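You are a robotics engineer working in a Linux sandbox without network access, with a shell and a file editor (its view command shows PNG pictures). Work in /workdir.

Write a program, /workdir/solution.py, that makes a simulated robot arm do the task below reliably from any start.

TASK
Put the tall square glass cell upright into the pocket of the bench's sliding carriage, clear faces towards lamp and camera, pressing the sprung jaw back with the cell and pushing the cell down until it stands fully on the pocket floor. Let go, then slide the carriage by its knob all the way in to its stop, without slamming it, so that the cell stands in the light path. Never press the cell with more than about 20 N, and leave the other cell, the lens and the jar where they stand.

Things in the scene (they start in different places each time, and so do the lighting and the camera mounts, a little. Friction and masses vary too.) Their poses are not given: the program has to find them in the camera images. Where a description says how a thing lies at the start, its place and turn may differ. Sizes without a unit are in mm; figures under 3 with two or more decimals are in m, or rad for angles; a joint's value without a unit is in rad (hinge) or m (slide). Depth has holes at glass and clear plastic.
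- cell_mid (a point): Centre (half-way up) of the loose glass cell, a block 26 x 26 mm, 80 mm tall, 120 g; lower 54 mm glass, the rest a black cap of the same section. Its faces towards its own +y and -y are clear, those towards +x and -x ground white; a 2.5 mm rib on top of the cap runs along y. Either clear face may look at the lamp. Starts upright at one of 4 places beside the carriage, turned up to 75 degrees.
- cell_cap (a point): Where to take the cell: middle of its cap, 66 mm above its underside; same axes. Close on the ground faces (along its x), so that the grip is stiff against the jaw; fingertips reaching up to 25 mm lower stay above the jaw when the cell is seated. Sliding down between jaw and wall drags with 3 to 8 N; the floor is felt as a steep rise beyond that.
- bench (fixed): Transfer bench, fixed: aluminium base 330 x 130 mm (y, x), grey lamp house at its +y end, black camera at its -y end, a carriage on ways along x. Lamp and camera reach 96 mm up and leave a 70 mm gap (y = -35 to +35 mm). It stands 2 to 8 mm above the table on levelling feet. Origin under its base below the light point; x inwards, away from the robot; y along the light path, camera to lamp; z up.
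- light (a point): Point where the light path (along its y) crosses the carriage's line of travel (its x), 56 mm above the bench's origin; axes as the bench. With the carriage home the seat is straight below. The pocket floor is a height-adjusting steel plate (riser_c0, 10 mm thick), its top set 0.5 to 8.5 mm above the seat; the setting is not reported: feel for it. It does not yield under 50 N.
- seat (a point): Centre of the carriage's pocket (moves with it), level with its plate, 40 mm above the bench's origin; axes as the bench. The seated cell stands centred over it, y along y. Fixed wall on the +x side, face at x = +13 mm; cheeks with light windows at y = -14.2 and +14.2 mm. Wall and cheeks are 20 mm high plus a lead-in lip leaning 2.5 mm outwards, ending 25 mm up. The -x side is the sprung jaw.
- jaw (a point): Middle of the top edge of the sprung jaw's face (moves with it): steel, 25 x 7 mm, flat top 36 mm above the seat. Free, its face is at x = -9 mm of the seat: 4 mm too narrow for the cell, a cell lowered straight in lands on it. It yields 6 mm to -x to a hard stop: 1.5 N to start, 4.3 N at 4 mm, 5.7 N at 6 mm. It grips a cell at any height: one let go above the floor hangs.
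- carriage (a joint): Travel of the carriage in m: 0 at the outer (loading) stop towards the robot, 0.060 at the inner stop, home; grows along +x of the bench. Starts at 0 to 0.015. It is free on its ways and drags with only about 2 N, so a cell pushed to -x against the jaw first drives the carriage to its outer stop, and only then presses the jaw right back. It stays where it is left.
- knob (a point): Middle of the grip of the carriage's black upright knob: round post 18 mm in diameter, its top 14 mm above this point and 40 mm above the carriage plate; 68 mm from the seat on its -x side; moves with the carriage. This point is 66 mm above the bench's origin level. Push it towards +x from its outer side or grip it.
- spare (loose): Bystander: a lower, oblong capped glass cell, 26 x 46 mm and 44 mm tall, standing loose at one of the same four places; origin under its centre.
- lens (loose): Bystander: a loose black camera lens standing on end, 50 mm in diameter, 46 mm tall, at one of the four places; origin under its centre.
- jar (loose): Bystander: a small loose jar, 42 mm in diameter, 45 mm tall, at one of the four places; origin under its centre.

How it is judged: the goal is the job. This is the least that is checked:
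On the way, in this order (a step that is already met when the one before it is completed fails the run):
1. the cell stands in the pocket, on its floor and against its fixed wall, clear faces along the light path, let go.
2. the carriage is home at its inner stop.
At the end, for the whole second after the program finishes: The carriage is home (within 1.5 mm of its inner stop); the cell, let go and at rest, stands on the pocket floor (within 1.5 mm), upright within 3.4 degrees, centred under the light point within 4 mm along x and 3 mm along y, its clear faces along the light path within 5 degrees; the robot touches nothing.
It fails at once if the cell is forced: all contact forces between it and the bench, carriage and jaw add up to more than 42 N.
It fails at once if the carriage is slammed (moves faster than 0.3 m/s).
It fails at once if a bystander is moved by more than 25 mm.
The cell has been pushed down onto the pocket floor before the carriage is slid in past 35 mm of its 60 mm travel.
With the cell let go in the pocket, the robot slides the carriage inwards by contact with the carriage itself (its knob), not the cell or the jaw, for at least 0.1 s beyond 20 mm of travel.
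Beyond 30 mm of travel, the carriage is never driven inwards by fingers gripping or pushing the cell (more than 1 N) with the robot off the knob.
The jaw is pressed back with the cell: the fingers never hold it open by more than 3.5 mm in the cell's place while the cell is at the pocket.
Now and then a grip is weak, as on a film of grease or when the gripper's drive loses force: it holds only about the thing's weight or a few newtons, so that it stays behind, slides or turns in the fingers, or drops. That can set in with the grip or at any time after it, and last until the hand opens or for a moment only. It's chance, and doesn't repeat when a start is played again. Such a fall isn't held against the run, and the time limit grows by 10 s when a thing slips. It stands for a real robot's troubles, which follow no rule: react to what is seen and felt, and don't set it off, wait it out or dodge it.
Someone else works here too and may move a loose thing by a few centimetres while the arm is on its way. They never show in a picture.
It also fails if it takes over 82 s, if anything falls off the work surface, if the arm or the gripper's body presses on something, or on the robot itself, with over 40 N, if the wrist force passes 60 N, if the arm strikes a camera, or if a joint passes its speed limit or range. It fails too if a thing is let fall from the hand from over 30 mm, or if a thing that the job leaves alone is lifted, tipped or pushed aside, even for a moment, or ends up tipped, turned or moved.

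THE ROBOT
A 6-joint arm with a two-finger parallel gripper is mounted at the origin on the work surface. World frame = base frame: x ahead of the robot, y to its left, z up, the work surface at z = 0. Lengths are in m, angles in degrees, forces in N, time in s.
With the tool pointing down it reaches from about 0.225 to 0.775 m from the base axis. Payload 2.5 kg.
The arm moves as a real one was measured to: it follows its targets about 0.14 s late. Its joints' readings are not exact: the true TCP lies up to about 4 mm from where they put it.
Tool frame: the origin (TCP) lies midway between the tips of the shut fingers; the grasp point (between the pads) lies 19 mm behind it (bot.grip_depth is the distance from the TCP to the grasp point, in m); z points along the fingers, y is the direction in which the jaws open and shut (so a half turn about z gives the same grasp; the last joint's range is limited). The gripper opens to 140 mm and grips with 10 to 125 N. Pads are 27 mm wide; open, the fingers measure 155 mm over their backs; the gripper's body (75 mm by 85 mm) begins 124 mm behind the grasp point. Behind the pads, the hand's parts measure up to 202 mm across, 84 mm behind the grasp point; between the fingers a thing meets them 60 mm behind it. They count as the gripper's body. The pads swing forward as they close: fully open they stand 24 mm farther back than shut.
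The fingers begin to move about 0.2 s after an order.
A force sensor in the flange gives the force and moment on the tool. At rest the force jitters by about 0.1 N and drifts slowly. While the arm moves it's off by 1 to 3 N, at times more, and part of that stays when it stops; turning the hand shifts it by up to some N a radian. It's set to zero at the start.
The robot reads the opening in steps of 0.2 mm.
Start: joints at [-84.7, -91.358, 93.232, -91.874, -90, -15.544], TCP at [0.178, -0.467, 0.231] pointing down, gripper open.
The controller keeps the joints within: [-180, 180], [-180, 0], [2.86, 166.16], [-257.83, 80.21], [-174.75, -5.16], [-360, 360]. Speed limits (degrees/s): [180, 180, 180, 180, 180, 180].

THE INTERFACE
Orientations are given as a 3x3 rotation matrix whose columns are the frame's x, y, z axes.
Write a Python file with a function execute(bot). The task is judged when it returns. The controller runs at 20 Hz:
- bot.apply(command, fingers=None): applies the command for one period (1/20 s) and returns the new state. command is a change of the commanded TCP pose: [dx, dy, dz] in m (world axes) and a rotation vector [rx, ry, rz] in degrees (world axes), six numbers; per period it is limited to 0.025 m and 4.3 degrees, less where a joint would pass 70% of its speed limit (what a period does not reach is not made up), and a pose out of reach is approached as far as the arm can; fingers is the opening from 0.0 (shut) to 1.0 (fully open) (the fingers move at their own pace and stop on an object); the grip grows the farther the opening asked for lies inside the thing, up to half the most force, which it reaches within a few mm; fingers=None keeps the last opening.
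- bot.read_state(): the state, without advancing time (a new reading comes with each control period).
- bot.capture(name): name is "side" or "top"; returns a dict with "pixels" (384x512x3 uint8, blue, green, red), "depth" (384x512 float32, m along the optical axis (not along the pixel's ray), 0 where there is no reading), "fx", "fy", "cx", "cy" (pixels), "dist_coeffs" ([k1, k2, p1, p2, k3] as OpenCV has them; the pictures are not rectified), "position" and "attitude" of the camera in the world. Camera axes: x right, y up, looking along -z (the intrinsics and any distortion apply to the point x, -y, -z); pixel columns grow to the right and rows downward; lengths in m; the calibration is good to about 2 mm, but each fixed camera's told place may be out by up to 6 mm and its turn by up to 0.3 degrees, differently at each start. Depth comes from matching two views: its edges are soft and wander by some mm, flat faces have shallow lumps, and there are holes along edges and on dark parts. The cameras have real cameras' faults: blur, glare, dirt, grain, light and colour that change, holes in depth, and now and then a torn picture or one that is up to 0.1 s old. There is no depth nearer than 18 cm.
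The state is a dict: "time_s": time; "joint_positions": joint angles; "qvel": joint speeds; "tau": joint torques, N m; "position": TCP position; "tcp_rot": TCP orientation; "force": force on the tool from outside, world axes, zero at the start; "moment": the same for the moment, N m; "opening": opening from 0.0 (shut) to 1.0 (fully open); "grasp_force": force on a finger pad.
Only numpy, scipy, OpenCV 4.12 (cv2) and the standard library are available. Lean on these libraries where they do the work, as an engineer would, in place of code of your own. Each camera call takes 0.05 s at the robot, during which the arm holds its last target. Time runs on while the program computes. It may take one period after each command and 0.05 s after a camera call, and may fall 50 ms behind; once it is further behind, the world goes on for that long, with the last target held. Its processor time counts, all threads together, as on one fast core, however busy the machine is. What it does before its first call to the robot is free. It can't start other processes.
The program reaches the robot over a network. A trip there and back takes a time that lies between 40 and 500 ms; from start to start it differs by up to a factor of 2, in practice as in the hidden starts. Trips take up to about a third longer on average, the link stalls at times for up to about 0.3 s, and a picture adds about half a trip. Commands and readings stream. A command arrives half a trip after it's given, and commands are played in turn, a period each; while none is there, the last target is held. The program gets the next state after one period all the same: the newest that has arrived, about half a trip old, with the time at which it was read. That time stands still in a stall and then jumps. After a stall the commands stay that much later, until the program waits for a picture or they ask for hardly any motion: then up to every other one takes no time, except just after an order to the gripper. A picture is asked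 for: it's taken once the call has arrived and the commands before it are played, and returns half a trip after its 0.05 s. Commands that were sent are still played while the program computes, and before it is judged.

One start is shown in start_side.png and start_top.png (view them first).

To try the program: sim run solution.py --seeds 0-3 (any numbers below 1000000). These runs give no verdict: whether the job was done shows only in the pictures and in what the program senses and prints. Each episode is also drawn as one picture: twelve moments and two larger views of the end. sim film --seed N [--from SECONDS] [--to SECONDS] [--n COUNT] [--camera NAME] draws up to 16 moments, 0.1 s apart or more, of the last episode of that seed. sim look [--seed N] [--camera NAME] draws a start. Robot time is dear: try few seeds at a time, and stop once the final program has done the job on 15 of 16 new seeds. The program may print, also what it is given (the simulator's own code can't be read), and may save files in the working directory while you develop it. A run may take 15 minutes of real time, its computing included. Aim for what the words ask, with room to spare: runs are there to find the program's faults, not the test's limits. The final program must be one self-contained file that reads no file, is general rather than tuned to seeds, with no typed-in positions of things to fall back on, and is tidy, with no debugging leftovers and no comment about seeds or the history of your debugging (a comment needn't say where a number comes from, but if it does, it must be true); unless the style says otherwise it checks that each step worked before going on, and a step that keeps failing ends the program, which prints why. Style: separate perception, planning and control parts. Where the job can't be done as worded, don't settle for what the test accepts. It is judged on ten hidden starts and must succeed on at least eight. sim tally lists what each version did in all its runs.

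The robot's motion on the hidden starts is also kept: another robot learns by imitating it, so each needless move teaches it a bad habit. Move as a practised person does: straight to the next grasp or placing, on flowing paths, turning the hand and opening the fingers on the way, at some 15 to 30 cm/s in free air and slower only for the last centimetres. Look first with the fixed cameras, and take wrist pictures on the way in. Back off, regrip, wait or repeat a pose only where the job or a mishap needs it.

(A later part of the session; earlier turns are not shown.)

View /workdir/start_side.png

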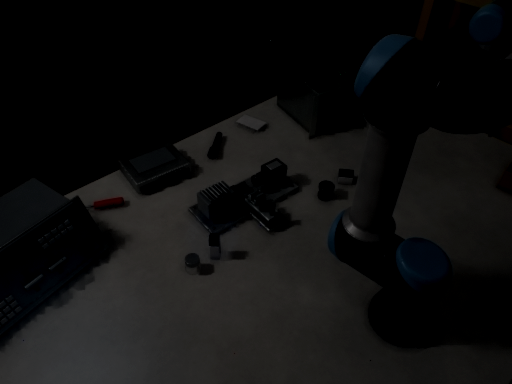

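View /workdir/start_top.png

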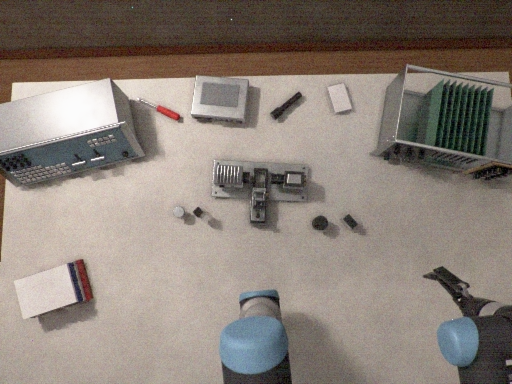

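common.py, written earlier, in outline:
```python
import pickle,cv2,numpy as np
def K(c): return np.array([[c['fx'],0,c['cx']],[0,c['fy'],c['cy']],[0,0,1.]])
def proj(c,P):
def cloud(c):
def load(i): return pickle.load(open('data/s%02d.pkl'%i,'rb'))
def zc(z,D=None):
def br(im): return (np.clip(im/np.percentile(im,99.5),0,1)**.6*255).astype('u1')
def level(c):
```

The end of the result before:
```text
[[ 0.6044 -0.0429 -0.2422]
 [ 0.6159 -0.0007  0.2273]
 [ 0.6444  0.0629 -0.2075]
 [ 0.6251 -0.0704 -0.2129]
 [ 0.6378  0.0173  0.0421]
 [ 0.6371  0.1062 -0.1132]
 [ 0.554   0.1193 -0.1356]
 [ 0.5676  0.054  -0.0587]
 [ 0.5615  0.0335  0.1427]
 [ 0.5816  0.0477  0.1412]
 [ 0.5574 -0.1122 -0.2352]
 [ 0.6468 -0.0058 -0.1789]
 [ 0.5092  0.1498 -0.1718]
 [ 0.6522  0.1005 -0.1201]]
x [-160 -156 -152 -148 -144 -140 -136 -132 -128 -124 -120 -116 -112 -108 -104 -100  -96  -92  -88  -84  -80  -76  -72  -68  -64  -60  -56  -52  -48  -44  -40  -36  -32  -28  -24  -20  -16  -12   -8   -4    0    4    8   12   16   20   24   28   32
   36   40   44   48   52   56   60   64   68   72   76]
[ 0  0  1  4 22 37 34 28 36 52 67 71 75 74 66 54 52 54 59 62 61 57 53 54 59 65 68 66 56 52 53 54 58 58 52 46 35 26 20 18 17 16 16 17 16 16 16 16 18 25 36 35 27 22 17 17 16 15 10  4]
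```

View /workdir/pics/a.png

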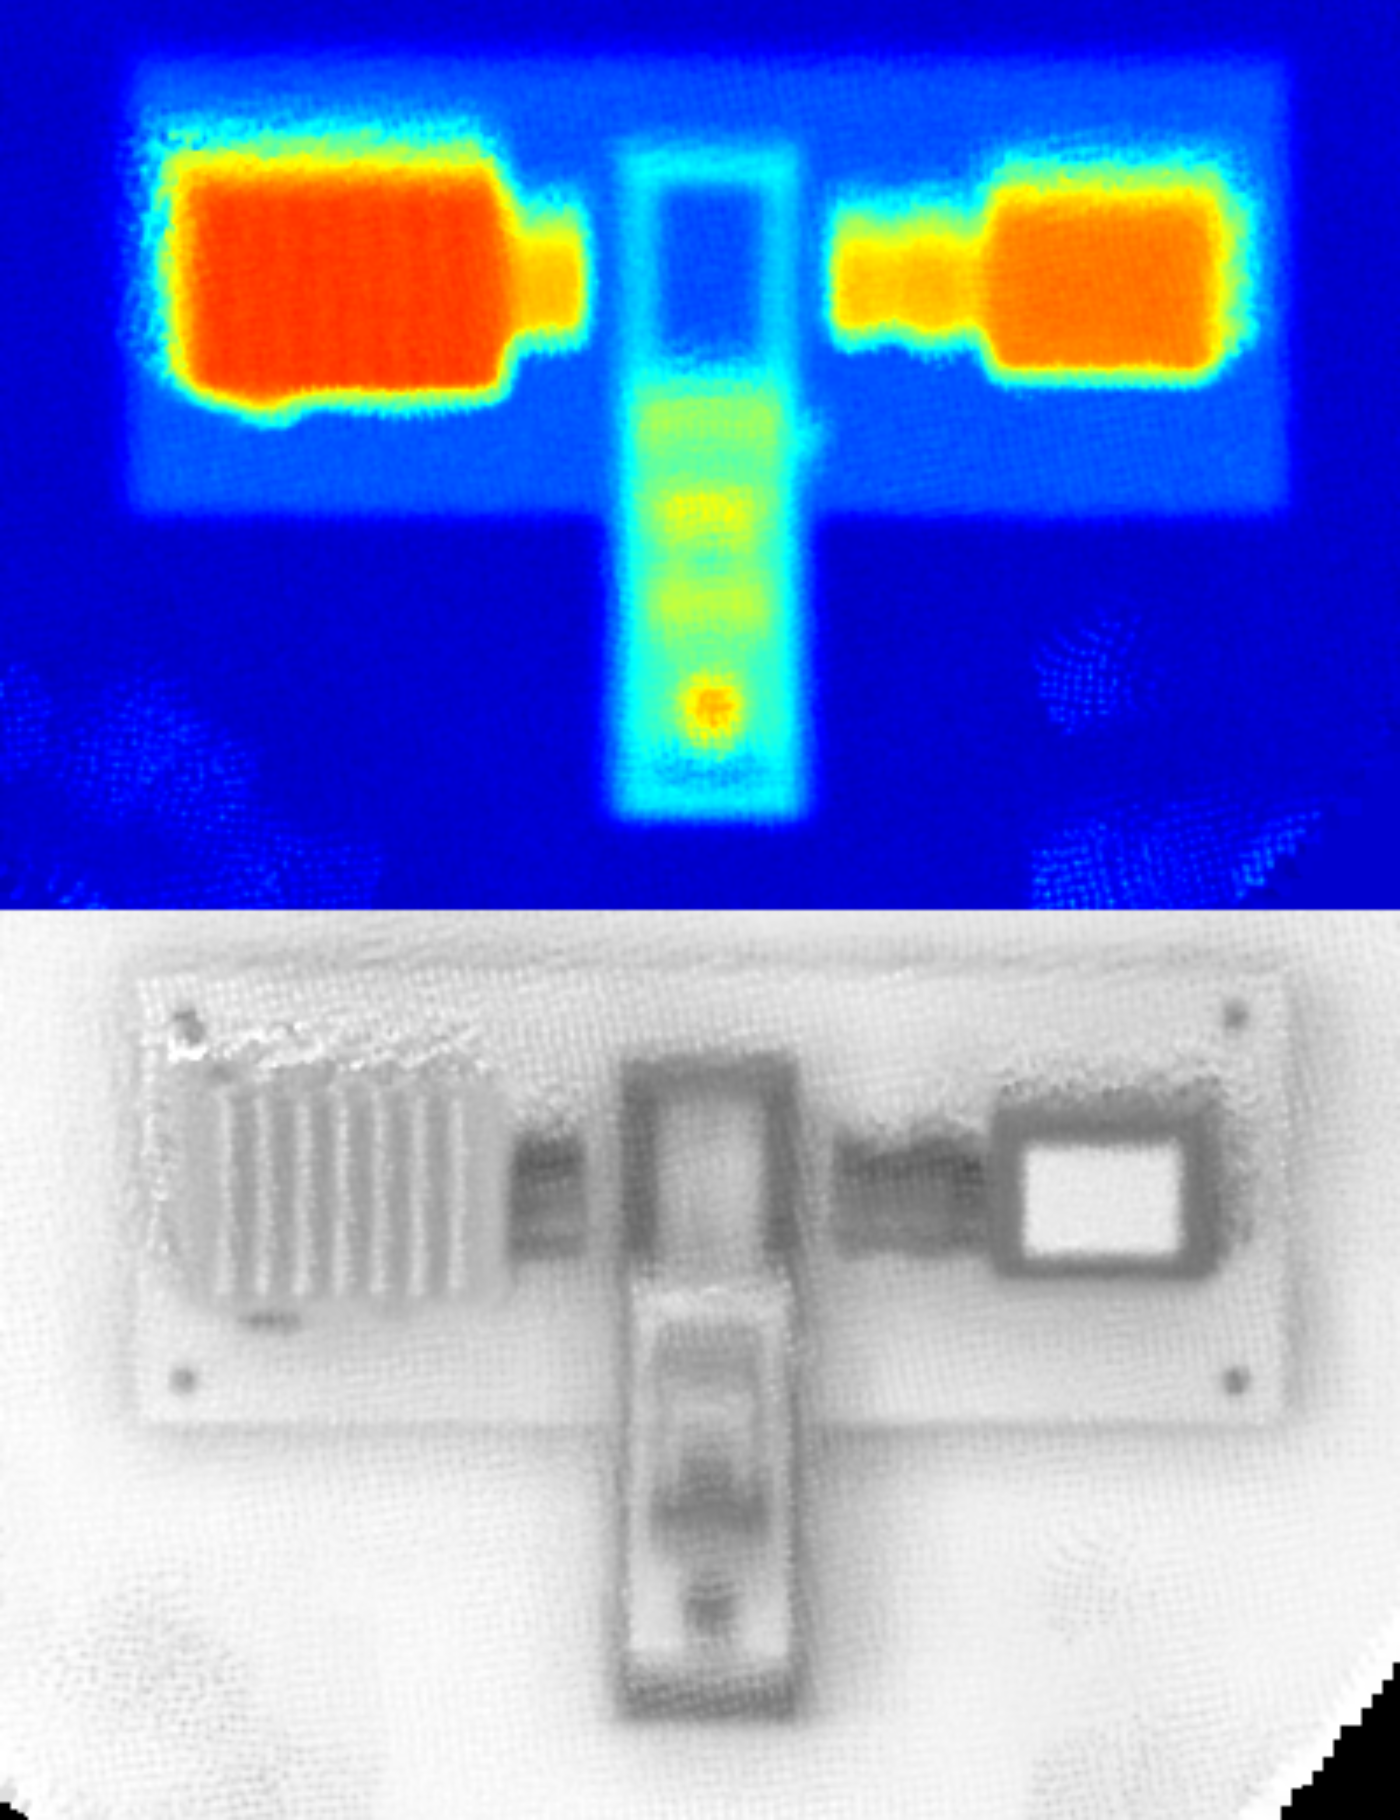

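```bash
cd /workdir; cat > perc.py <<'E'
import cv2
import numpy as np
from scipy.spatial.transform import Rotation
MM=1e-3
def rot_z(a):
    return np.array([[np.cos(a), -np.sin(a), 0], [np.sin(a), np.cos(a), 0], [0, 0, 1]])

class Solid:
    """A convex part given in mm by its bounding box; an octagonal prism if round about an axis."""
    def __init__(self, x, y, z, round_about=None):
        box = np.sort(np.array([x, y, z], float), axis=1) * MM
        self.corners = np.array(np.meshgrid(*box)).reshape(3, -1).T
        self.normals, self.limits = np.eye(3), box
        if round_about is not None:
            u, v = np.delete(np.eye(3), round_about, axis=0)
            diagonals = np.array([u + v, u - v]) / np.sqrt(2)
            limits = (diagonals @ box.mean(1))[:, None] + np.array([-.5, .5]) * (u @ np.ptp(box, axis=1))
            self.normals, self.limits = np.vstack([self.normals, diagonals]), np.vstack([box, limits])
    def hit(self, eye, rays):
        slope = rays @ self.normals.T.astype(np.float32) + np.float32(1e-9)
        lo, hi = (self.limits - (self.normals @ eye)[:, None]).T.astype(np.float32)
        near=np.zeros(rays.shape[:2],np.float32); far=near+9
        for k in range(len(lo)):
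            a,b=lo[k]/slope[...,k],hi[k]/slope[...,k]
            near=np.maximum(near,np.minimum(a,b)); far=np.minimum(far,np.maximum(a,b))
        return np.where(near < far, near, np.float32(np.inf))

class View:
    def __init__(self, shot, tilt=0):
        self.depth = shot["depth"]
        self.eye = np.array(shot["position"], float)
        self.axes = np.array(shot["attitude"]) * [1, -1, -1]
        self.matrix = np.array([[shot["fx"], 0, shot["cx"]], [0, shot["fy"], shot["cy"]], [0, 0, 1.]])
        self.distortion = np.array(shot["dist_coeffs"], float)
        h, w = self.depth.shape
        grid = np.dstack(np.meshgrid(np.arange(w), np.arange(h))).astype(np.float32)
        flat = cv2.undistortPoints(grid.reshape(-1, 1, 2), self.matrix, self.distortion)
        self.n=np.dstack([flat.reshape(h, w, 2), np.ones((h, w))])
        for it in range(2):
            self.rays = (self.n @ self.axes.T).astype(np.float32)
            P=self.points(); m=(self.depth>0)&(abs(P[...,2])<.025)&(P[...,0]>.2)&(P[...,0]<.68)&(abs(P[...,1])<.45)
            q=P[m]; A=np.c_[q[:,:2]-[.48,0],np.ones(len(q))]; w=abs(q[:,2]-np.median(q[:,2]))<.008
            for t in(.006,.004,.004):
                k=np.linalg.lstsq(A[w],q[w,2],rcond=None)[0]; w=abs(q[:,2]-A@k)<t
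            if it==0: self.axes=Rotation.from_rotvec(tilt*np.array([-k[1],k[0],0])).as_matrix()@self.axes; self.k0=k
        self.k=k
        self.eye[2]-=k[2]
    def points(self): return self.eye+self.rays*self.depth[...,None]
    def project(self, points):
        p=(np.atleast_2d(points) - self.eye) @ self.axes
        return cv2.projectPoints(p, np.zeros(3), np.zeros(3), self.matrix, self.distortion)[0][:, 0]
    def window(self,points,margin):
        uv=self.project(points); lo=np.maximum(np.floor(uv.min(0))-margin,0).astype(int); hi=(np.ceil(uv.max(0))+margin+1).astype(int)
        return np.s_[lo[1]:hi[1],lo[0]:hi[0]]
    def render(self,win,bodies,S=3):
        rays=cv2.resize(self.rays[win],None,fx=S,fy=S)
        depth=-self.eye[2].astype(np.float32)/rays[...,2]; label=np.full(depth.shape,-1,np.int8)
        for j,(solids,R,p) in enumerate(bodies):
            eye=(self.eye-p)@R; r=rays@R.astype(np.float32)
            for s in solids:
                uv=(self.project(s.corners@R.T+p)-[win[1].start,win[0].start]+.5)*S
                lo=np.maximum(uv.min(0)-1,0).astype(int);hi=np.maximum(uv.max(0)+2,0).astype(int)
                w=np.s_[lo[1]:hi[1],lo[0]:hi[0]]
                t=s.hit(eye,r[w]); m=t<depth[w]; depth[w][m]=t[m]; label[w][m]=j
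        return depth,label
def soften(d,S,sig):
    return cv2.resize(cv2.GaussianBlur(d,(0,0),sig*S),None,fx=1/S,fy=1/S,interpolation=cv2.INTER_AREA)
E
cat > v5.py <<'E'
from perc import *
from common import load,zc
import time,pickle
D=dict(bz=12,tx=-143,ty=28,ri=15,ro=26,rz=28,rx0=-140,rx1=40,e1=30,e0=-133,ez=33,ey=25,lx=34,ly0=57,ly1=150,lz=95,nr=19,cx=27,cy0=-145,cy1=-80,cz=86,cz0=26,cr=19,
 px0=-85,px1=24,py=23,wx=19,wy=19,sx0=-43,sx1=-30,sy=16,sz=64,fz=45,sig=.8,kx=-42,ky=128,kr=9,rr=5)
def model(d):
    g=type('o',(),d)
    B=[Solid((-65,65),(-165,165),(-5,g.bz)),Solid((g.tx,-65),(-g.ty,g.ty),(-5,g.bz)),
     Solid((g.rx0,g.rx1),(g.ri,g.ro),(g.bz,g.rz)),Solid((g.rx0,g.rx1),(-g.ri,-g.ro),(g.bz,g.rz)),
     Solid((g.e1,g.rx1),(-g.ey,g.ey),(g.bz,g.ez)),Solid((g.rx0,g.e0),(-g.ey,g.ey),(g.bz,g.ez)),
     Solid((-g.lx,g.lx),(g.ly0,g.ly1),(g.bz,g.lz)),Solid((-g.nr,g.nr),(35,g.ly0),(56-g.nr,56+g.nr),1),
     Solid((g.kx,-g.lx),(g.ky-g.kr,g.ky+g.kr),(56-g.kr,56+g.kr),0),
     Solid((-g.cx,g.cx),(g.cy0,g.cy1),(g.cz0,g.cz)),Solid((-g.cr,g.cr),(g.cy1,-35),(56-g.cr,56+g.cr),1)]
    C=[Solid((g.px0,g.px1),(-g.py,g.py),(g.rz,40)),Solid((13,g.wx),(-g.wy,g.wy),(40,65)),Solid((-12,13),(14.2,g.wy),(40,65)),Solid((-12,13),(-14.2,-g.wy),(40,65)),
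     Solid((-12,13),(-14,14),(40,g.fz)),Solid((-16,-9),(-12.5,12.5),(40,76)),Solid((g.sx0,g.sx1),(-g.sy,g.sy),(40,g.sz)),Solid((g.sx1,-16),(-g.rr,g.rr),(52-g.rr,52+g.rr),0),Solid((-77,-59),(-9,9),(40,80),2)]
    return B,C
def rend(v,win,M,p,sig,S=3):
    R=rot_z(p[3]); d,l=v.render(win,[(M[0],R,p[:3]),(M[1],R,p[:3]+R[:,0]*(p[4]-.06))],S)
    return soften(d,S,sig),l
def wts(r,ok): return ok/(1+(r/.006)**2)
def fit(v,win,M,p,sig,n=4):
    p=p.copy(); ok=v.depth[win]>0
    for it in range(n):
        d,l=rend(v,win,M,p,sig); r=v.depth[win]-d; J=[]
        for k,h in enumerate([.001,.001,.001,.008,.001]):
            e=np.zeros(5);e[k]=h; J.append(((rend(v,win,M,p+e,sig)[0]-rend(v,win,M,p-e,sig)[0])/2/h).ravel())
        J=np.array(J).T; gr=np.hypot(*np.gradient(d)); s=np.hypot(.002,.3*gr); w=(ok/s**2/(1+(r/s/2.5)**2)).ravel()
        p+=np.linalg.solve(J.T@(J*w[:,None]),J.T@(w*r.ravel()))
    return p
if __name__=='__main__':
  poses=np.load('poses.npy'); V=[];
  for i in range(14):
    for n,c in load(i)[:2]:
        v=View(c); p=np.array([*poses[i,:2],.005,poses[i,2],.007]); R=rot_z(p[3]); p[:3]+=R@[.009,-.003,0]
        win=v.window(np.vstack([s.corners for s in model(D)[0]])@R.T+p[:3],5); V.append([v,win,p])
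  keys=list(D)
  for it in range(6):
    M=model(D); A=np.zeros((len(keys),)*2);b=np.zeros(len(keys)); cost=0
    for e in V:
        v,win,p=e; e[2]=p=fit(v,win,M,p,D['sig'],4 if it==0 else 2)
        d,l=rend(v,win,M,p,D['sig']); r=v.depth[win]-d; J=[]
        for k in keys:
            h=.05 if k=='sig' else 1; a=dict(D);a[k]+=h;c=dict(D);c[k]-=h
            J.append(((rend(v,win,model(a),p,a['sig'])[0]-rend(v,win,model(c),p,c['sig'])[0])/2/h).ravel())
        J=np.array(J,float).T; gr=np.hypot(*np.gradient(d)); s=np.hypot(.002,.3*gr); ok=v.depth[win]>0; w=(ok/s**2/(1+(r/s/2.5)**2)).ravel()
        A+=J.T@(J*w[:,None]); b+=J.T@(w*r.ravel()); cost+=np.log1p((r/s/2.5)**2)[ok].sum()
    for k,x in zip(keys,np.linalg.solve(A+np.eye(len(b)),b)): D[k]+=float(x)
    print(cost,{k:round(x,1 if k!='sig' else 2) for k,x in D.items()},flush=True)
  pickle.dump((D,[e[2] for e in V]),open('model.pkl','wb'))
  for i in range(14):
    a,b=V[2*i][2],V[2*i+1][2]; print(i,(a*1e3).round(1),((b-a)*1e3).round(1),(V[2*i][0].k0*1e3).round(1),(V[2*i+1][0].k0*1e3).round(1))
  rows=[]
  for v,win,p in V[:8]:
    r=v.depth[win]-rend(v,win,model(D),p,D['sig'])[0]; o=cv2.applyColorMap(np.clip(128+r*8000,0,255).astype('u1'),cv2.COLORMAP_JET);o[v.depth[win]==0]=0
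    rows.append(cv2.resize(o,(720,440),interpolation=0))
  cv2.imwrite('pics/a.png',np.vstack([np.hstack(rows[k:k+2]) for k in(0,2,4,6)]))
E
export OMP_NUM_THREADS=1; time python3 v5.py
```

View /workdir/pics/a.png

```text
151983.16 {'bz': 13.0, 'tx': -150.8, 'ty': 28.8, 'ri': 14.5, 'ro': 25.6, 'rz': 29.4, 'rx0': -142.6, 'rx1': 39.4, 'e1': 29.1, 'e0': -139.3, 'ez': 33.8, 'ey': 25.7, 'lx': 33.0, 'ly0': 58.2, 'ly1': 149.7, 'lz': 93.4, 'nr': 19.0, 'cx': 26.2, 'cy0': -145.0, 'cy1': -79.9, 'cz': 84.7, 'cz0': 28.3, 'cr': 18.7, 'px0': -84.5, 'px1': 27.0, 'py': 23.5, 'wx': 18.8, 'wy': 18.6, 'sx0': -44.6, 'sx1': -28.8, 'sy': 16.6, 'sz': 61.7, 'fz': 45.0, 'sig': 0.9, 'kx': -39.9, 'ky': 126.4, 'kr': 10.1, 'rr': 3.5}
138699.53 {'bz': 13.3, 'tx': -152.0, 'ty': 29.2, 'ri': 14.5, 'ro': 25.3, 'rz': 30.1, 'rx0': -147.1, 'rx1': 38.1, 'e1': 29.7, 'e0': -143.2, 'ez': 36.1, 'ey': 25.4, 'lx': 32.2, 'ly0': 58.8, 'ly1': 149.6, 'lz': 92.9, 'nr': 18.9, 'cx': 25.8, 'cy0': -145.0, 'cy1': -79.7, 'cz': 84.2, 'cz0': 30.2, 'cr': 18.5, 'px0': -83.9, 'px1': 28.8, 'py': 23.8, 'wx': 18.4, 'wy': 18.3, 'sx0': -45.7, 'sx1': -28.0, 'sy': 17.0, 'sz': 60.7, 'fz': 45.1, 'sig': 0.91, 'kx': -38.9, 'ky': 125.3, 'kr': 11.1, 'rr': 2.0}
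134246.45 {'bz': 13.3, 'tx': -151.9, 'ty': 29.4, 'ri': 14.6, 'ro': 25.3, 'rz': 30.4, 'rx0': -149.0, 'rx1': 38.1, 'e1': 29.7, 'e0': -142.6, 'ez': 36.4, 'ey': 25.4, 'lx': 31.8, 'ly0': 59.2, 'ly1': 149.6, 'lz': 92.7, 'nr': 18.8, 'cx': 25.6, 'cy0': -145.0, 'cy1': -79.5, 'cz': 84.0, 'cz0': 31.2, 'cr': 18.4, 'px0': -83.0, 'px1': 29.7, 'py': 23.8, 'wx': 18.3, 'wy': 18.2, 'sx0': -46.1, 'sx1': -27.7, 'sy': 17.3, 'sz': 60.2, 'fz': 45.2, 'sig': 0.89, 'kx': -38.4, 'ky': 125.1, 'kr': 11.3, 'rr': 0.8}
133050.17 {'bz': 13.3, 'tx': -151.7, 'ty': 29.4, 'ri': 14.6, 'ro': 25.3, 'rz': 30.5, 'rx0': -149.6, 'rx1': 38.1, 'e1': 29.8, 'e0': -142.2, 'ez': 36.6, 'ey': 25.3, 'lx': 31.5, 'ly0': 59.3, 'ly1': 149.6, 'lz': 92.7, 'nr': 18.8, 'cx': 25.6, 'cy0': -145.0, 'cy1': -79.5, 'cz': 84.0, 'cz0': 31.8, 'cr': 18.4, 'px0': -82.6, 'px1': 30.1, 'py': 23.9, 'wx': 18.3, 'wy': 18.0, 'sx0': -46.2, 'sx1': -27.5, 'sy': 17.3, 'sz': 60.1, 'fz': 45.2, 'sig': 0.88, 'kx': -38.2, 'ky': 125.1, 'kr': 11.5, 'rr': 0.1}
132828.25 {'bz': 13.3, 'tx': -151.5, 'ty': 29.5, 'ri': 14.7, 'ro': 25.3, 'rz': 30.5, 'rx0': -149.7, 'rx1': 38.0, 'e1': 29.9, 'e0': -142.2, 'ez': 36.7, 'ey': 25.3, 'lx': 31.4, 'ly0': 59.4, 'ly1': 149.6, 'lz': 92.6, 'nr': 18.8, 'cx': 25.5, 'cy0': -145.0, 'cy1': -79.4, 'cz': 83.9, 'cz0': 32.0, 'cr': 18.3, 'px0': -82.4, 'px1': 30.3, 'py': 23.9, 'wx': 18.3, 'wy': 17.9, 'sx0': -46.2, 'sx1': -27.5, 'sy': 17.4, 'sz': 59.9, 'fz': 45.2, 'sig': 0.88, 'kx': -38.1, 'ky': 125.0, 'kr': 11.5, 'rr': -0.1}
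132775.23 {'bz': 13.2, 'tx': -151.5, 'ty': 29.5, 'ri': 14.7, 'ro': 25.3, 'rz': 30.5, 'rx0': -149.7, 'rx1': 38.0, 'e1': 29.9, 'e0': -142.1, 'ez': 36.7, 'ey': 25.3, 'lx': 31.4, 'ly0': 59.5, 'ly1': 149.5, 'lz': 92.6, 'nr': 18.7, 'cx': 25.5, 'cy0': -145.0, 'cy1': -79.4, 'cz': 83.9, 'cz0': 32.2, 'cr': 18.3, 'px0': -82.3, 'px1': 30.4, 'py': 23.8, 'wx': 18.3, 'wy': 17.9, 'sx0': -46.1, 'sx1': -27.4, 'sy': 17.4, 'sz': 59.8, 'fz': 45.2, 'sig': 0.87, 'kx': -38.0, 'ky': 125.0, 'kr': 11.5, 'rr': -0.2}
0 [ 609.5  -48.     1.  -241.8   12.2] [-7.7  1.3 -0.8  3.1 -0.4] [-0.5  1.7  3.1] [-3.3  1.5 -4.4]
1 [622.9  -1.6   0.8 229.9   4.7] [  6.  -11.    0.2  -3.6   0.3] [-1.8  4.  -2.3] [-1.5 -1.6 -3.6]
2 [ 650.1   57.5    6.  -211.     9.8] [ 0.9  5.6 -0.8 -1.9  0.3] [2.7 0.8 4.2] [3.1 1.  2. ]
3 [ 630.6  -74.5    6.2 -210.1    9.3] [ 1.5 -6.4  0.4  0.7  1.4] [-0.1  2.1 -4. ] [-2.7  2.1 -6.2]
4 [644.8  14.2   5.3  44.5   0.9] [  1.6   0.6   0.1 -11.3   1.6] [-0.5 -3.1  3.5] [ 2.4 -4.7  0.6]
5 [ 643.6  101.2    4.  -117.3    0.8] [ 1.3  3.1  0.4 11.3 -3.3] [-1.   0.4 -2.2] [ 0.7  2.4 -0.8]
6 [ 560.7  114.     5.5 -139.8    4.7] [-1.   6.3 -1.1  0.9 -1.3] [ 4.2 -0.3 -0. ] [ 0.4 -0.7  1.5]
7 [574.2  49.5   3.  -61.7  14. ] [ 0.9  4.6  0.4 -2.3  1.2] [ 0.2 -1.9 -2.6] [ 4.9 -1.3  5.5]
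8 [568.8  31.2   2.9 141.   11.4] [-4.  -0.2 -0.9  0.7  2.5] [ 1.3 -1.2 -1.9] [-1.1 -3.2  3.2]
9 [588.6  45.1   4.  140.6  10.2] [-4.1  3.2  0.4  2.8  0.7] [ 0.6 -0.2  1.4] [ -1.8   3.8 -12.2]
10 [ 563.7 -116.5    4.1 -234.     3.4] [13.6 -0.5 -0.5 -1.4 -2.7] [-2.4 -1.   2.2] [0.6 1.2 1.4]
11 [ 652.8  -10.2    5.7 -176.6    6.8] [-3.4  8.  -0.8 -1.2  1.7] [-0.2  4.  -3.5] [-0.8  3.2 -3.2]
12 [ 516.3  143.4    2.1 -172.2    4.2] [-0.9  2.9 -1.  16.3  1.1] [ 1.6  2.2 -2. ] [-0.5 -1.2  5.8]
13 [ 6.585e+02  9.540e+01  6.400e+00 -1.233e+02  3.000e-01] [-7.2 -8.  -0.9 -1.2 -0.3] [6.9 2.5 2. ] [-4.4  0.5 -4.5]

real	4m12.200s
user	4m11.094s
sys	0m0.992s
```

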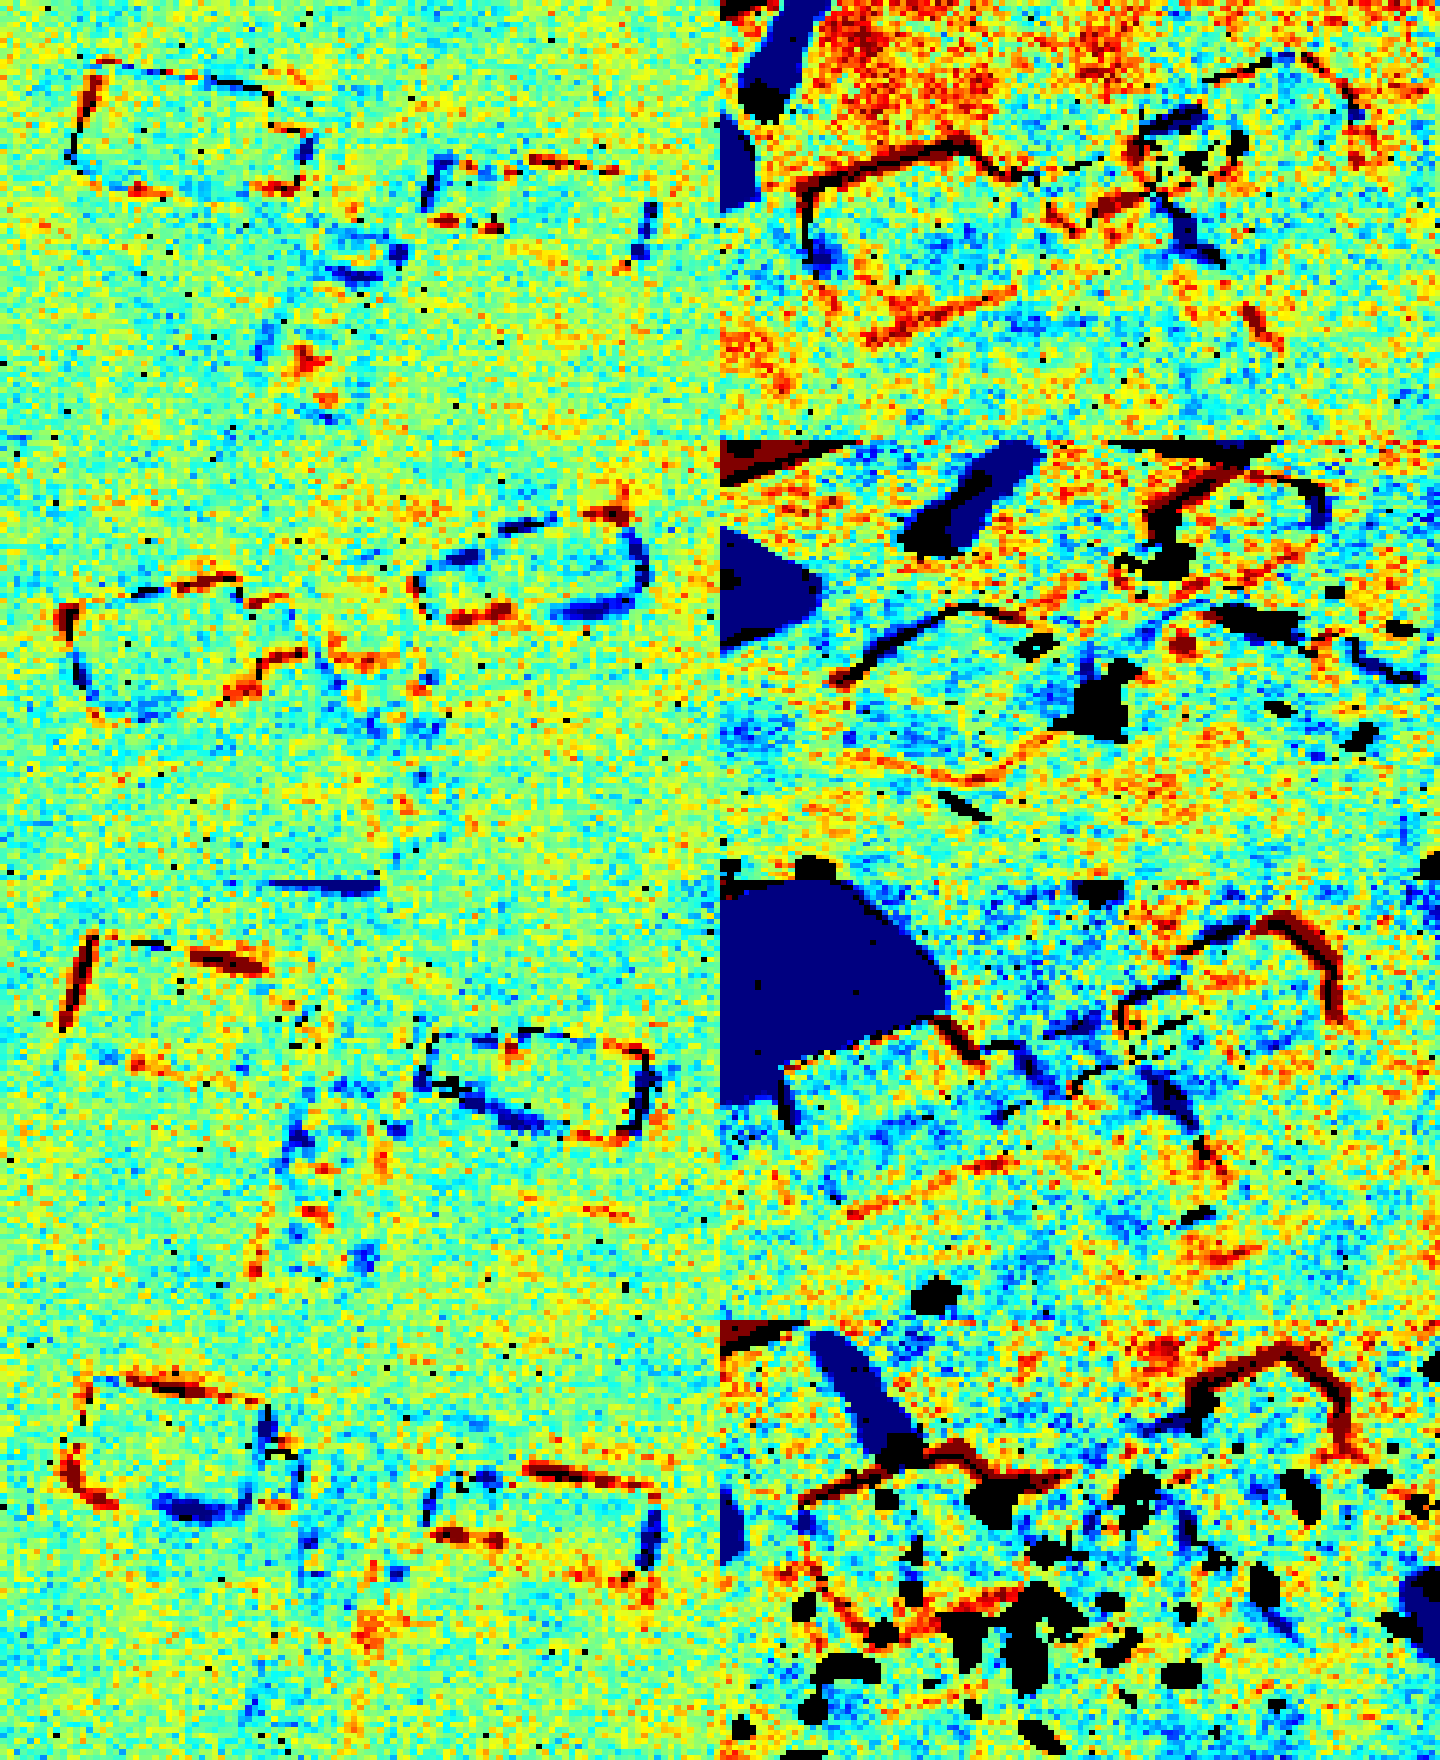

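```bash
cd /workdir; cat > p1.py <<'E'
"""Seat the glass cell in the bench's carriage and slide the carriage home.

The file has four parts: perception (depth pictures -> poses), planning (poses -> paths),
control (paths and force-guarded moves) and the job, which strings them together.
Lengths are in m, angles in rad and forces in N unless marked otherwise.
"""
from dataclasses import dataclass, replace

import cv2
import numpy as np
from scipy.spatial.transform import Rotation

MM = 1e-3
PERIOD = 0.05
UP = np.array([0.0, 0.0, 1.0])

CELL_WIDTH = 26 * MM
CELL_HEIGHT = 80 * MM
GLASS_HEIGHT = 54 * MM
TRAVEL = 60 * MM            # of the carriage, from the outer stop to home
SEAT_HEIGHT = 40 * MM       # above the bench's origin


class Failure(Exception):
    """A step went wrong and cannot be put right."""


def rot_z(angle):
    return Rotation.from_rotvec(angle * UP).as_matrix()


def heading(vector):
    return np.arctan2(vector[1], vector[0])


def nearest_half_turn(angle, reference):
    """The angle, plus the half turns that bring it closest to the reference."""
    return angle + np.pi * np.round((reference - angle) / np.pi)


# ------------------------------------------------------------------------------ perception

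@dataclass
class Pose:
    origin: np.ndarray
    axes: np.ndarray

    def point(self, x=0.0, y=0.0, z=0.0):
        return self.origin + self.axes @ [x, y, z]

    def local(self, points):
        return (points - self.origin) @ self.axes

    @property
    def yaw(self):
        return heading(self.axes[:, 0])


class Solid:
    """A box given by its limits in mm, or an eight-sided prism if it is round about an axis."""

    def __init__(self, x, y, z, round_about=None):
        box = np.array([x, y, z]) * MM
        self.corners = np.array(np.meshgrid(*box)).reshape(3, -1).T
        self.normals, self.limits = np.eye(3), box
        if round_about is not None:
            u, v = np.delete(np.eye(3), round_about, axis=0)
            diagonals = np.array([u + v, u - v]) / np.sqrt(2)
            limits = (diagonals @ box.mean(1))[:, None] + np.array([-.5, .5]) * (u @ np.ptp(box, axis=1))
            self.normals, self.limits = np.vstack([self.normals, diagonals]), np.vstack([box, limits])

    def hit(self, pose, eye, rays):
        """Depth at which each ray meets the solid; infinite where it misses."""
        normals = self.normals @ pose.axes.T
        slopes = np.tensordot(normals.astype(np.float32), rays, (1, 2)) + np.float32(1e-9)
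        limits = (self.limits + (normals @ (pose.origin - eye))[:, None]).astype(np.float32)
        a, b = limits[:, 0, None, None] / slopes, limits[:, 1, None, None] / slopes
        near, far = np.minimum(a, b).max(0), np.maximum(a, b).min(0)
        return np.where(near < far, near, np.float32(np.inf))


# Shapes in their own frames. Sizes that the task does not give were fitted to depth pictures.
BENCH_SHAPE = [
    Solid((-65, 65), (-165, 165), (-2, 12)), Solid((-151.5, -65), (-29.5, 29.5), (-2, 12)),  # base
    Solid((-150, 38), (14.7, 25.3), (12, 29.5)), Solid((-150, 38), (-25.3, -14.7), (12, 29.5)),  # ways
    Solid((30, 38), (-25, 25), (12, 35.5)), Solid((-150, -142), (-25, 25), (12, 35.5)),  # stops
    Solid((-31.4, 31.4), (59.5, 149.5), (12, 91.5)), Solid((-18.5, 18.5), (35, 60), (37, 74), 1),  # lamp
    Solid((-38, -31), (114, 136), (44, 66), 0),
    Solid((-25.5, 25.5), (-145, -79.5), (31, 82.7)), Solid((-18, 18), (-80, -35), (37.5, 73.5), 1),  # camera
]
CARRIAGE_SHAPE = [
    Solid((-82, 30), (-24, 24), (-10, -1)), Solid((-12, 13), (-14, 14), (-1, 4)),  # plate, floor
    Solid((13, 18), (-18, 18), (-1, 24)),  # wall
    Solid((-12, 13), (14.2, 18), (-1, 24)), Solid((-12, 13), (-18, -14.2), (-1, 24)),  # cheeks
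    Solid((-16, -9), (-12.5, 12.5), (-1, 35)), Solid((-46, -27.5), (-17.4, 17.4), (-1, 19)),  # jaw, spring
    Solid((-77, -59), (-9, 9), (-1, 39), 2),  # knob
]
CELL_SHAPE = [Solid((-13, 13), (-13, 13), (0, 80))]


class View:
    """One depth picture, with the camera's told pose levelled on the work surface."""

    SUBPIXELS = 2
    BLUR = 0.87             # of depth edges, pixels
    _pixel_rays = {}

    def __init__(self, name, shot, earlier=None):
        self.name = name
        self.depth = shot["depth"]
        self.matrix = np.array([[shot["fx"], 0, shot["cx"]], [0, shot["fy"], shot["cy"]], [0, 0, 1.0]])
        self.distortion = np.array(shot["dist_coeffs"], float)
        if earlier:
            self.eye, self.axes, self.rays = earlier.eye, earlier.axes, earlier.rays
            return
        self.eye = np.array(shot["position"], float)
        self.axes = np.array(shot["attitude"]) * [1, -1, -1]
        rows, cols = self.depth.shape
        x, y = cv2.initInverseRectificationMap(self.matrix, self.distortion, np.eye(3), np.eye(3),
                                               (cols, rows), cv2.CV_32FC1)
        self.rays = cv2.transform(cv2.merge([x, y, np.ones_like(x)]), self.axes)
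        slope, _ = self._table_plane()
        correction = Rotation.from_rotvec(TILT * np.array([-slope[1], slope[0], 0])).as_matrix()
        self.axes = correction @ self.axes
        self.rays = cv2.transform(self.rays, correction)
        self.eye[2] -= self._table_plane()[1]

    def _table_plane(self):
        """Slope of the work surface as seen, and its height in the middle of the work area."""
        points = self.points(np.s_[::3, ::3])
        points = points[in_work_area(points) & (np.abs(points[..., 2]) < 0.025)]
        if len(points) < 500:
            raise Failure(f"the {self.name} camera does not show the work surface")
        design = np.c_[points[:, :2] - points[:, :2].mean(0), np.ones(len(points))]
        error = points[:, 2] - np.median(points[:, 2])
        for limit in (8 * MM, 5 * MM, 4 * MM):
            flat = np.abs(error) < limit
            plane = np.linalg.lstsq(design[flat], points[flat, 2], rcond=None)[0]
            error = points[:, 2] - design @ plane
        return plane[:2], plane[2]

    def points(self, window=np.s_[:, :]):
        """World points of the pixels; a pixel without depth gives the camera's own place."""
        return self.eye.astype(np.float32) + self.rays[window] * self.depth[window][..., None]

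    def project(self, points):
        seen = (np.atleast_2d(points) - self.eye) @ self.axes
        return cv2.projectPoints(seen, np.zeros(3), np.zeros(3), self.matrix, self.distortion)[0][:, 0]

    def window(self, shape, pose, margin):
        """The rows and columns that a shape covers."""
        pixels = self.project(np.vstack([s.corners for s in shape]) @ pose.axes.T + pose.origin)
        size = np.array(self.depth.shape[::-1])
        low = np.clip(pixels.min(0) - margin, 0, size - 4).astype(int)
        high = np.clip(pixels.max(0) + margin + 2, low + 4, size).astype(int)
        return np.s_[low[1]:high[1], low[0]:high[0]]

    def render(self, window, bodies):
        """Depth that the camera would give for (shape, pose) bodies on the work surface, and for each
        pixel the number of the nearest body on it or beside it (-1: none)."""
        n = self.SUBPIXELS
        rays = cv2.resize(self.rays[window], None, fx=n, fy=n)
        depth = np.float32(-self.eye[2]) / rays[..., 2]
        label = np.full(depth.shape, -1)
        corner = [window[1].start - 0.5, window[0].start - 0.5]
        for number, (shape, pose) in enumerate(bodies):
            corners = np.vstack([s.corners for s in shape]) @ pose.axes.T + pose.origin
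            for solid, pixels in zip(shape, ((self.project(corners) - corner) * n).reshape(-1, 8, 2)):
                low, high = np.maximum([pixels.min(0) - 1, pixels.max(0) + 2], 0).astype(int)
                part = np.s_[low[1]:high[1], low[0]:high[0]]
                hit = solid.hit(pose, self.eye, rays[part])
                nearer = hit < depth[part]
                depth[part][nearer], label[part][nearer] = hit[nearer], number
        masks = [cv2.dilate((label == number).astype(np.uint8), np.ones((3 * n + 1,) * 2))[::n, ::n] > 0
                 for number in range(len(bodies))]
        soft = cv2.GaussianBlur(depth, (0, 0), self.BLUR * n)
        return cv2.resize(soft, None, fx=1 / n, fy=1 / n, interpolation=cv2.INTER_AREA), masks


def in_work_area(points):
    return (points[..., 0] > 0.2) & (points[..., 0] < 0.76) & (np.abs(points[..., 1]) < 0.52)


def compare(view, window, bodies):
    """Model depth, depth error, its expected size and the bodies' masks, pixel by pixel."""
    model, masks = view.render(window, bodies)
    spread = np.hypot(2.5 * MM, 0.35 * np.hypot(*np.gradient(model)))
    return model, view.depth[window] - model, spread, masks


def motion_response(view, window, model, velocity):
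    """Change of the model's depth picture when its points move with the given velocity."""
    rays, seen = view.rays[window] @ view.axes, velocity @ view.axes
    flow = (seen[..., :2] - rays[..., :2] * seen[..., 2:]) / model[..., None] * view.matrix[0, 0]
    by_row, by_col = np.gradient(model)
    return seen[..., 2] - by_col * flow[..., 0] - by_row * flow[..., 1]


def fit_step(view, window, bodies, motions, tolerance):
    """One robust Gauss-Newton step of a model's depth picture towards the camera's.

    A motion is (numbers of the bodies it moves, direction, pivot or None for a shift).
    Returns the amount of each motion."""
    model, error, spread, masks = compare(view, window, bodies)
    points = view.eye + view.rays[window] * model[..., None]
    used = np.any([masks[k] for motion in motions for k in motion[0]], axis=0) & (view.depth[window] > 0)
    columns = []
    for moved, direction, pivot in motions:
        velocity = direction if pivot is None else np.cross(direction, points - pivot)
        columns.append((motion_response(view, window, model, velocity)
                        * np.any([masks[k] for k in moved], axis=0))[used])
    weight = (1 / spread / np.sqrt(1 + (error / spread / tolerance) ** 2) ** 1.5)[used]
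    design = np.array(columns).T * weight[:, None]
    damping = np.diag([1 / (5 * MM if pivot is None else 0.2) ** 2 for _, _, pivot in motions])
    return np.linalg.solve(design.T @ design + damping, design.T @ (error[used] * weight))


def agreement(view, window, bodies, number):
    """Shares of a body's pixels whose depth matches the model, and whose depth lies behind it."""
    _, error, spread, masks = compare(view, window, bodies)
    inside = cv2.erode(masks[number].astype(np.uint8), np.ones((5, 5))) > 0
    valid = inside & (view.depth[window] > 0)
    count = max(inside.sum(), 1)
    return (valid & (np.abs(error) < 3 * spread)).sum() / count, (valid & (error > 4 * spread)).sum() / count


@dataclass
class Bench:
    pose: Pose
    travel: float

    @property
    def seat(self):
        return Pose(self.pose.point(self.travel - TRAVEL, 0, SEAT_HEIGHT), self.pose.axes)

    @property
    def bodies(self):
        return [(BENCH_SHAPE, self.pose), (CARRIAGE_SHAPE, self.seat)]


def blobs(view, min_height):
    """Points of each separate thing that stands higher than min_height in the work area."""
    points = view.points()
    raised = in_work_area(points) & (points[..., 2] > min_height) & (points[..., 2] < 0.2)
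    _, label, stats, _ = cv2.connectedComponentsWithStats(raised.astype(np.uint8))
    for number, (x, y, width, height, area) in enumerate(stats):
        if number and area >= 20:
            part = np.s_[y:y + height, x:x + width]
            yield points[part][label[part] == number].astype(float)


def fit_bench(view, bench, tolerances=(6, 4, 3, 3)):
    window = view.window(BENCH_SHAPE, bench.pose, 5)
    for tolerance in tolerances:
        pose = bench.pose
        motions = [((0, 1), axis, None) for axis in np.eye(3)]
        motions += [((0, 1), UP, pose.origin), ((1,), pose.axes[:, 0], None)]
        step = fit_step(view, window, bench.bodies, motions, tolerance)
        bench = Bench(Pose(pose.origin + step[:3], rot_z(step[3]) @ pose.axes), bench.travel + step[4])
    return bench


def find_bench(top):
    """Find lamp house and camera by their tops' heights and spacing, then fit the whole bench."""
    tops = []
    for points in blobs(top, 0.078):
        level = np.median(points[:, 2])
        if 150 < len(points) < 1100 and level < 0.11:
            tops.append(points[np.abs(points[:, 2] - level) < 5 * MM].mean(0))
    for lamp in tops:
        for camera in tops:
            span = lamp - camera
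            if abs(np.linalg.norm(span) - 0.217) < 0.02 and span[1] > abs(span[0]):
                axes = rot_z(heading(span) - np.pi / 2)
                origin = (lamp + camera) / 2 + axes @ [0, 4 * MM, -87 * MM]
                bench = fit_bench(top, Bench(Pose(origin, axes), 7 * MM))
                if agreement(top, top.window(BENCH_SHAPE, bench.pose, 2), bench.bodies, 0)[0] > 0.7:
                    return bench
    return None


def fit_cell(view, cell, scenery, shifts, turns, tolerances=(8, 5, 3, 3, 3)):
    """Refine the cell's pose by the given shifts and turns (world directions)."""
    window = view.window(CELL_SHAPE, cell, 6)
    for tolerance in tolerances:
        pivot = cell.point(z=GLASS_HEIGHT)
        motions = [((0,), d, None) for d in shifts] + [((0,), d, pivot) for d in turns]
        step = fit_step(view, window, [(CELL_SHAPE, cell)] + scenery, motions, tolerance)
        shift = step[:len(shifts)] @ np.reshape(shifts, (-1, 3))
        turn = Rotation.from_rotvec(step[len(shifts):] @ np.reshape(turns, (-1, 3))).as_matrix()
        cell = Pose(pivot + shift + turn @ (cell.origin - pivot), turn @ cell.axes)
    return cell


def ground_face_evidence(view, cell):
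    """Positive if the faces across the cell's x are the ground ones: those give depth, clear ones holes."""
    window = view.window(CELL_SHAPE, cell, 1)
    rays, depth = view.rays[window], view.depth[window]
    hit = np.minimum(CELL_SHAPE[0].hit(cell, view.eye, rays), 9)
    x, y, z = np.moveaxis(np.abs(cell.local(view.eye + rays * hit[..., None])), -1, 0)
    glass = (hit < 9) & (z > 4 * MM) & (z < GLASS_HEIGHT - 4 * MM) & (np.minimum(x, y) < 10 * MM)
    vote = np.where(depth == 0, -0.5, 1.0 * (np.abs(depth - hit) < 15 * MM))
    return np.sum((vote * np.sign(x - y))[glass])
TILT=0.5
E
cat > t1.py <<'E'
import p1,time
from p1 import *
from common import load,findcell
for tilt in(0,.5,1):
  p1.TILT=tilt; ds=[]
  for i in range(14):
    d=load(i); t0=time.process_time()
    T=View(*d[0]);S=View(*d[1]); t1=time.process_time(); b=find_bench(T); t2=time.process_time(); s=fit_bench(S,b,(10,8,5,3,3)); t3=time.process_time()
    off=s.pose.origin-b.pose.origin; ds.append(off)
    if tilt!=.5: continue
    b2=find_bench(View(*d[2],T)); s2=fit_bench(View(*d[3],S),b,(10,8,5,3,3))
    print(i,(b.pose.origin*1e3).round(1),round(b.travel*1e3,1),round(s.travel*1e3,1),(off*1e3).round(1),np.degrees(s.pose.yaw-b.pose.yaw).round(1),'rep',((b2.pose.origin-b.pose.origin)*1e3).round(1),((s2.pose.origin-s.pose.origin)*1e3).round(1),np.round([t1-t0,t2-t1,t3-t2],2))
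    p=findcell(d[0][1]); p[2]=0; o=[]
    for v,bb in((T,b),(View(*d[2],T),b),(S,s),(View(*d[3],S),s)):
        best=[]
        for a in(0,.52,1.05):
            c=fit_cell(v,Pose(p+bb.pose.origin-b.pose.origin,rot_z(a)),bb.bodies,np.eye(3)[:2],[UP])
            w=v.window(CELL_SHAPE,Pose(p+bb.pose.origin-b.pose.origin,np.eye(3)),6); m,e,sp,_=compare(v,w,[(CELL_SHAPE,c)]+bb.bodies)
            best.append((np.log1p((e/.015)**2)[v.depth[w]>0].sum(),c))
        c=min(best,key=lambda x:x[0])[1]; ev=ground_face_evidence(v,c)
        o.append((*((c.origin-p-bb.pose.origin+b.pose.origin)[:2]*1e3).round(1).tolist(),round(np.degrees(nearest_half_turn(c.yaw+(ev<0)*np.pi/2,0))),abs(float(ev))))
    print('     ',o)
  print(tilt,np.mean(ds,0)*1e3,np.std(ds,0)*1e3)
E
export OMP_NUM_THREADS=1; python3 t1.py
```

```text
0 [-0.26698109  0.78357933 -0.48093586] [5.26676224 5.39425016 0.84489194]
0 [610.  -49.1   2.1] 12.1 12.1 [-7.   1.4 -0.9] 0.1 rep [-0.1  0.3  0.2] [ 0.2 -0.  -0.3] [0.12 0.06 0.06]
      [(2.0, 1.5, 22, 30.0), (1.9, 2.6, 18, 27.5), (0.2, -0.1, 30, 80.5), (0.6, 0.3, 3, 108.0)]
1 [623.6  -3.9   2. ] 4.6 4.6 [ 6.  -8.   0.4] -0.3 rep [0.2 0.2 0.2] [-0.2 -0.6  0.1] [0.12 0.06 0.05]
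      [(1.1, -4.6, -32, 18.0), (1.9, -3.8, -34, 18.5), (0.6, -5.8, -3, 17.0), (1.9, -7.5, -31, 55.5)]
2 [648.2  57.2   6.9] 9.7 10.7 [ 1.   5.7 -0.9] -0.0 rep [-0.2  0.  -0. ] [-0.3  0.2 -0.1] [0.11 0.05 0.05]
      [(-1.1, 1.7, -22, 9.5), (-0.9, 2.4, -22, 6.5), (-1.9, -0.3, -30, 81.0), (-1.9, -0.3, -30, 84.0)]
3 [630.5 -75.6   7.3] 9.3 10.6 [ 2.7 -6.1  0.3] 0.1 rep [-0.1 -0.5 -0.2] [-0.5  0.6 -0.3] [0.14 0.07 0.06]
      [(0.7, 1.7, 64, 16.0), (-0.0, 2.7, 68, 14.5), (-3.1, 3.1, 63, 48.5), (-3.2, 3.9, 60, 40.0)]
4 [645.   16.    6.5] 1.0 2.5 [0.7 1.1 0.6] -0.5 rep [0.  0.2 0.2] [ 0.3 -0.6 -0.6] [0.12 0.06 0.07]
      [(1.1, -1.8, 63, 24.0), (1.0, -1.0, 64, 27.0), (3.5, -1.9, 55, 41.0), (3.0, -3.6, 58, 51.0)]
5 [643.7 100.8   5.2] 0.9 -2.4 [0.9 2.3 0. ] 0.7 rep [ 0.3 -0.1 -0.1] [-0.5 -0.2 -0.4] [0.12 0.06 0.07]
      [(0.6, -3.6, -46, 24.0), (-0.1, -2.5, -44, 14.0), (-0.0, -4.7, 54, 17.0), (-3.5, -3.9, -84, 32.5)]
6 [557.9 114.2   6.6] 4.8 3.3 [ 1.7  6.4 -0.8] 0.0 rep [-0.2  0.2  0.3] [0.2 0.4 0.4] [0.18 0.1  0.14]
      [(-1.0, -0.5, -85, 11.5), (-0.8, -0.3, -85, 11.5), (-2.0, 0.4, -58, 35.5), (0.2, 0.7, 62, 19.0)]
7 [573.9  50.8   4.2] 13.9 15.3 [-1.1  3.9  0.6] -0.1 rep [-0.2  0.3 -0.2] [-0.3  0.1 -0.5] [0.11 0.05 0.07]
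      [(0.8, -1.1, 53, 12.0), (1.5, 0.3, 55, 10.0), (-0.4, 2.1, 63, 42.0), (-1.0, 2.1, 58, 44.5)]
8 [568.4  32.    4.4] 11.4 13.8 [-3.2  0.4 -1. ] 0.0 rep [ 0.1  0.4 -0. ] [ 0.5 -0.9  0. ] [0.12 0.05 0.07]
      [(0.8, -0.5, 29, 3.5), (0.2, -0.1, 29, 3.5), (2.3, -4.1, 27, 47.5), (3.4, -3.8, 26, 39.0)]
9 [588.2  45.1   5.2] 10.2 10.8 [-3.1  1.6 -0.3] 0.2 rep [-0.2  0.5  0.3] [ 0.4  0.5 -0.2] [0.12 0.06 0.07]
      [(0.2, 3.3, 36, 13.5), (1.0, 4.1, 42, 15.5), (0.1, 3.3, 57, 21.5), (0.1, 3.8, 55, 28.0)]
10 [ 565.4 -116.1    5.4] 3.6 0.7 [11.7 -1.4 -0.7] -0.1 rep [-0.2  0.1 -0. ] [-0.6  0.8  0.3] [0.13 0.05 0.05]
      [(2.1, 1.9, 88, 26.5), (2.9, 3.6, 88, 26.5), (0.6, 5.8, -64, 82.5), (1.3, 5.8, -63, 82.0)]
11 [653.2 -12.5   7.1] 6.7 8.5 [-3.2  9.1 -1.3] -0.0 rep [ 0.2  0.4 -0.3] [-0.4  0.1 -0.2] [0.1  0.05 0.05]
      [(1.6, -4.0, -1, 3.0), (2.5, -3.9, 3, 5.0), (4.1, -8.2, 0, 61.5), (4.5, -5.9, -4, 74.0)]
12 [515.3 141.7   2.9] 4.2 5.7 [ 0.2  5.2 -0.4] 1.0 rep [0.  1.1 0.1] [0.3 0.  0.2] [0.12 0.06 0.06]
      [(-0.6, -3.7, -42, 18.0), (-0.7, -4.2, -35, 16.5), (1.6, -5.1, -31, 58.5), (1.5, -5.3, -28, 54.0)]
13 [654.8  94.1   7.2] 0.6 0.1 [-1.5 -6.7 -0.2] -0.1 rep [0.7 0.3 0.1] [ 0.3 -0.  -0.3] [0.11 0.05 0.05]
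      [(-3.3, 1.6, -33, 21.0), (-4.4, 1.8, -34, 26.0), (-4.3, 1.4, -31, 76.5), (-4.7, 0.9, -31, 94.5)]
0.5 [ 0.42298628  1.08124463 -0.32981908] [4.35877029 4.9470141  0.60884895]
1 [ 1.10846259  1.3772045  -0.18304318] [4.15459369 4.7600069  0.62237026]
```

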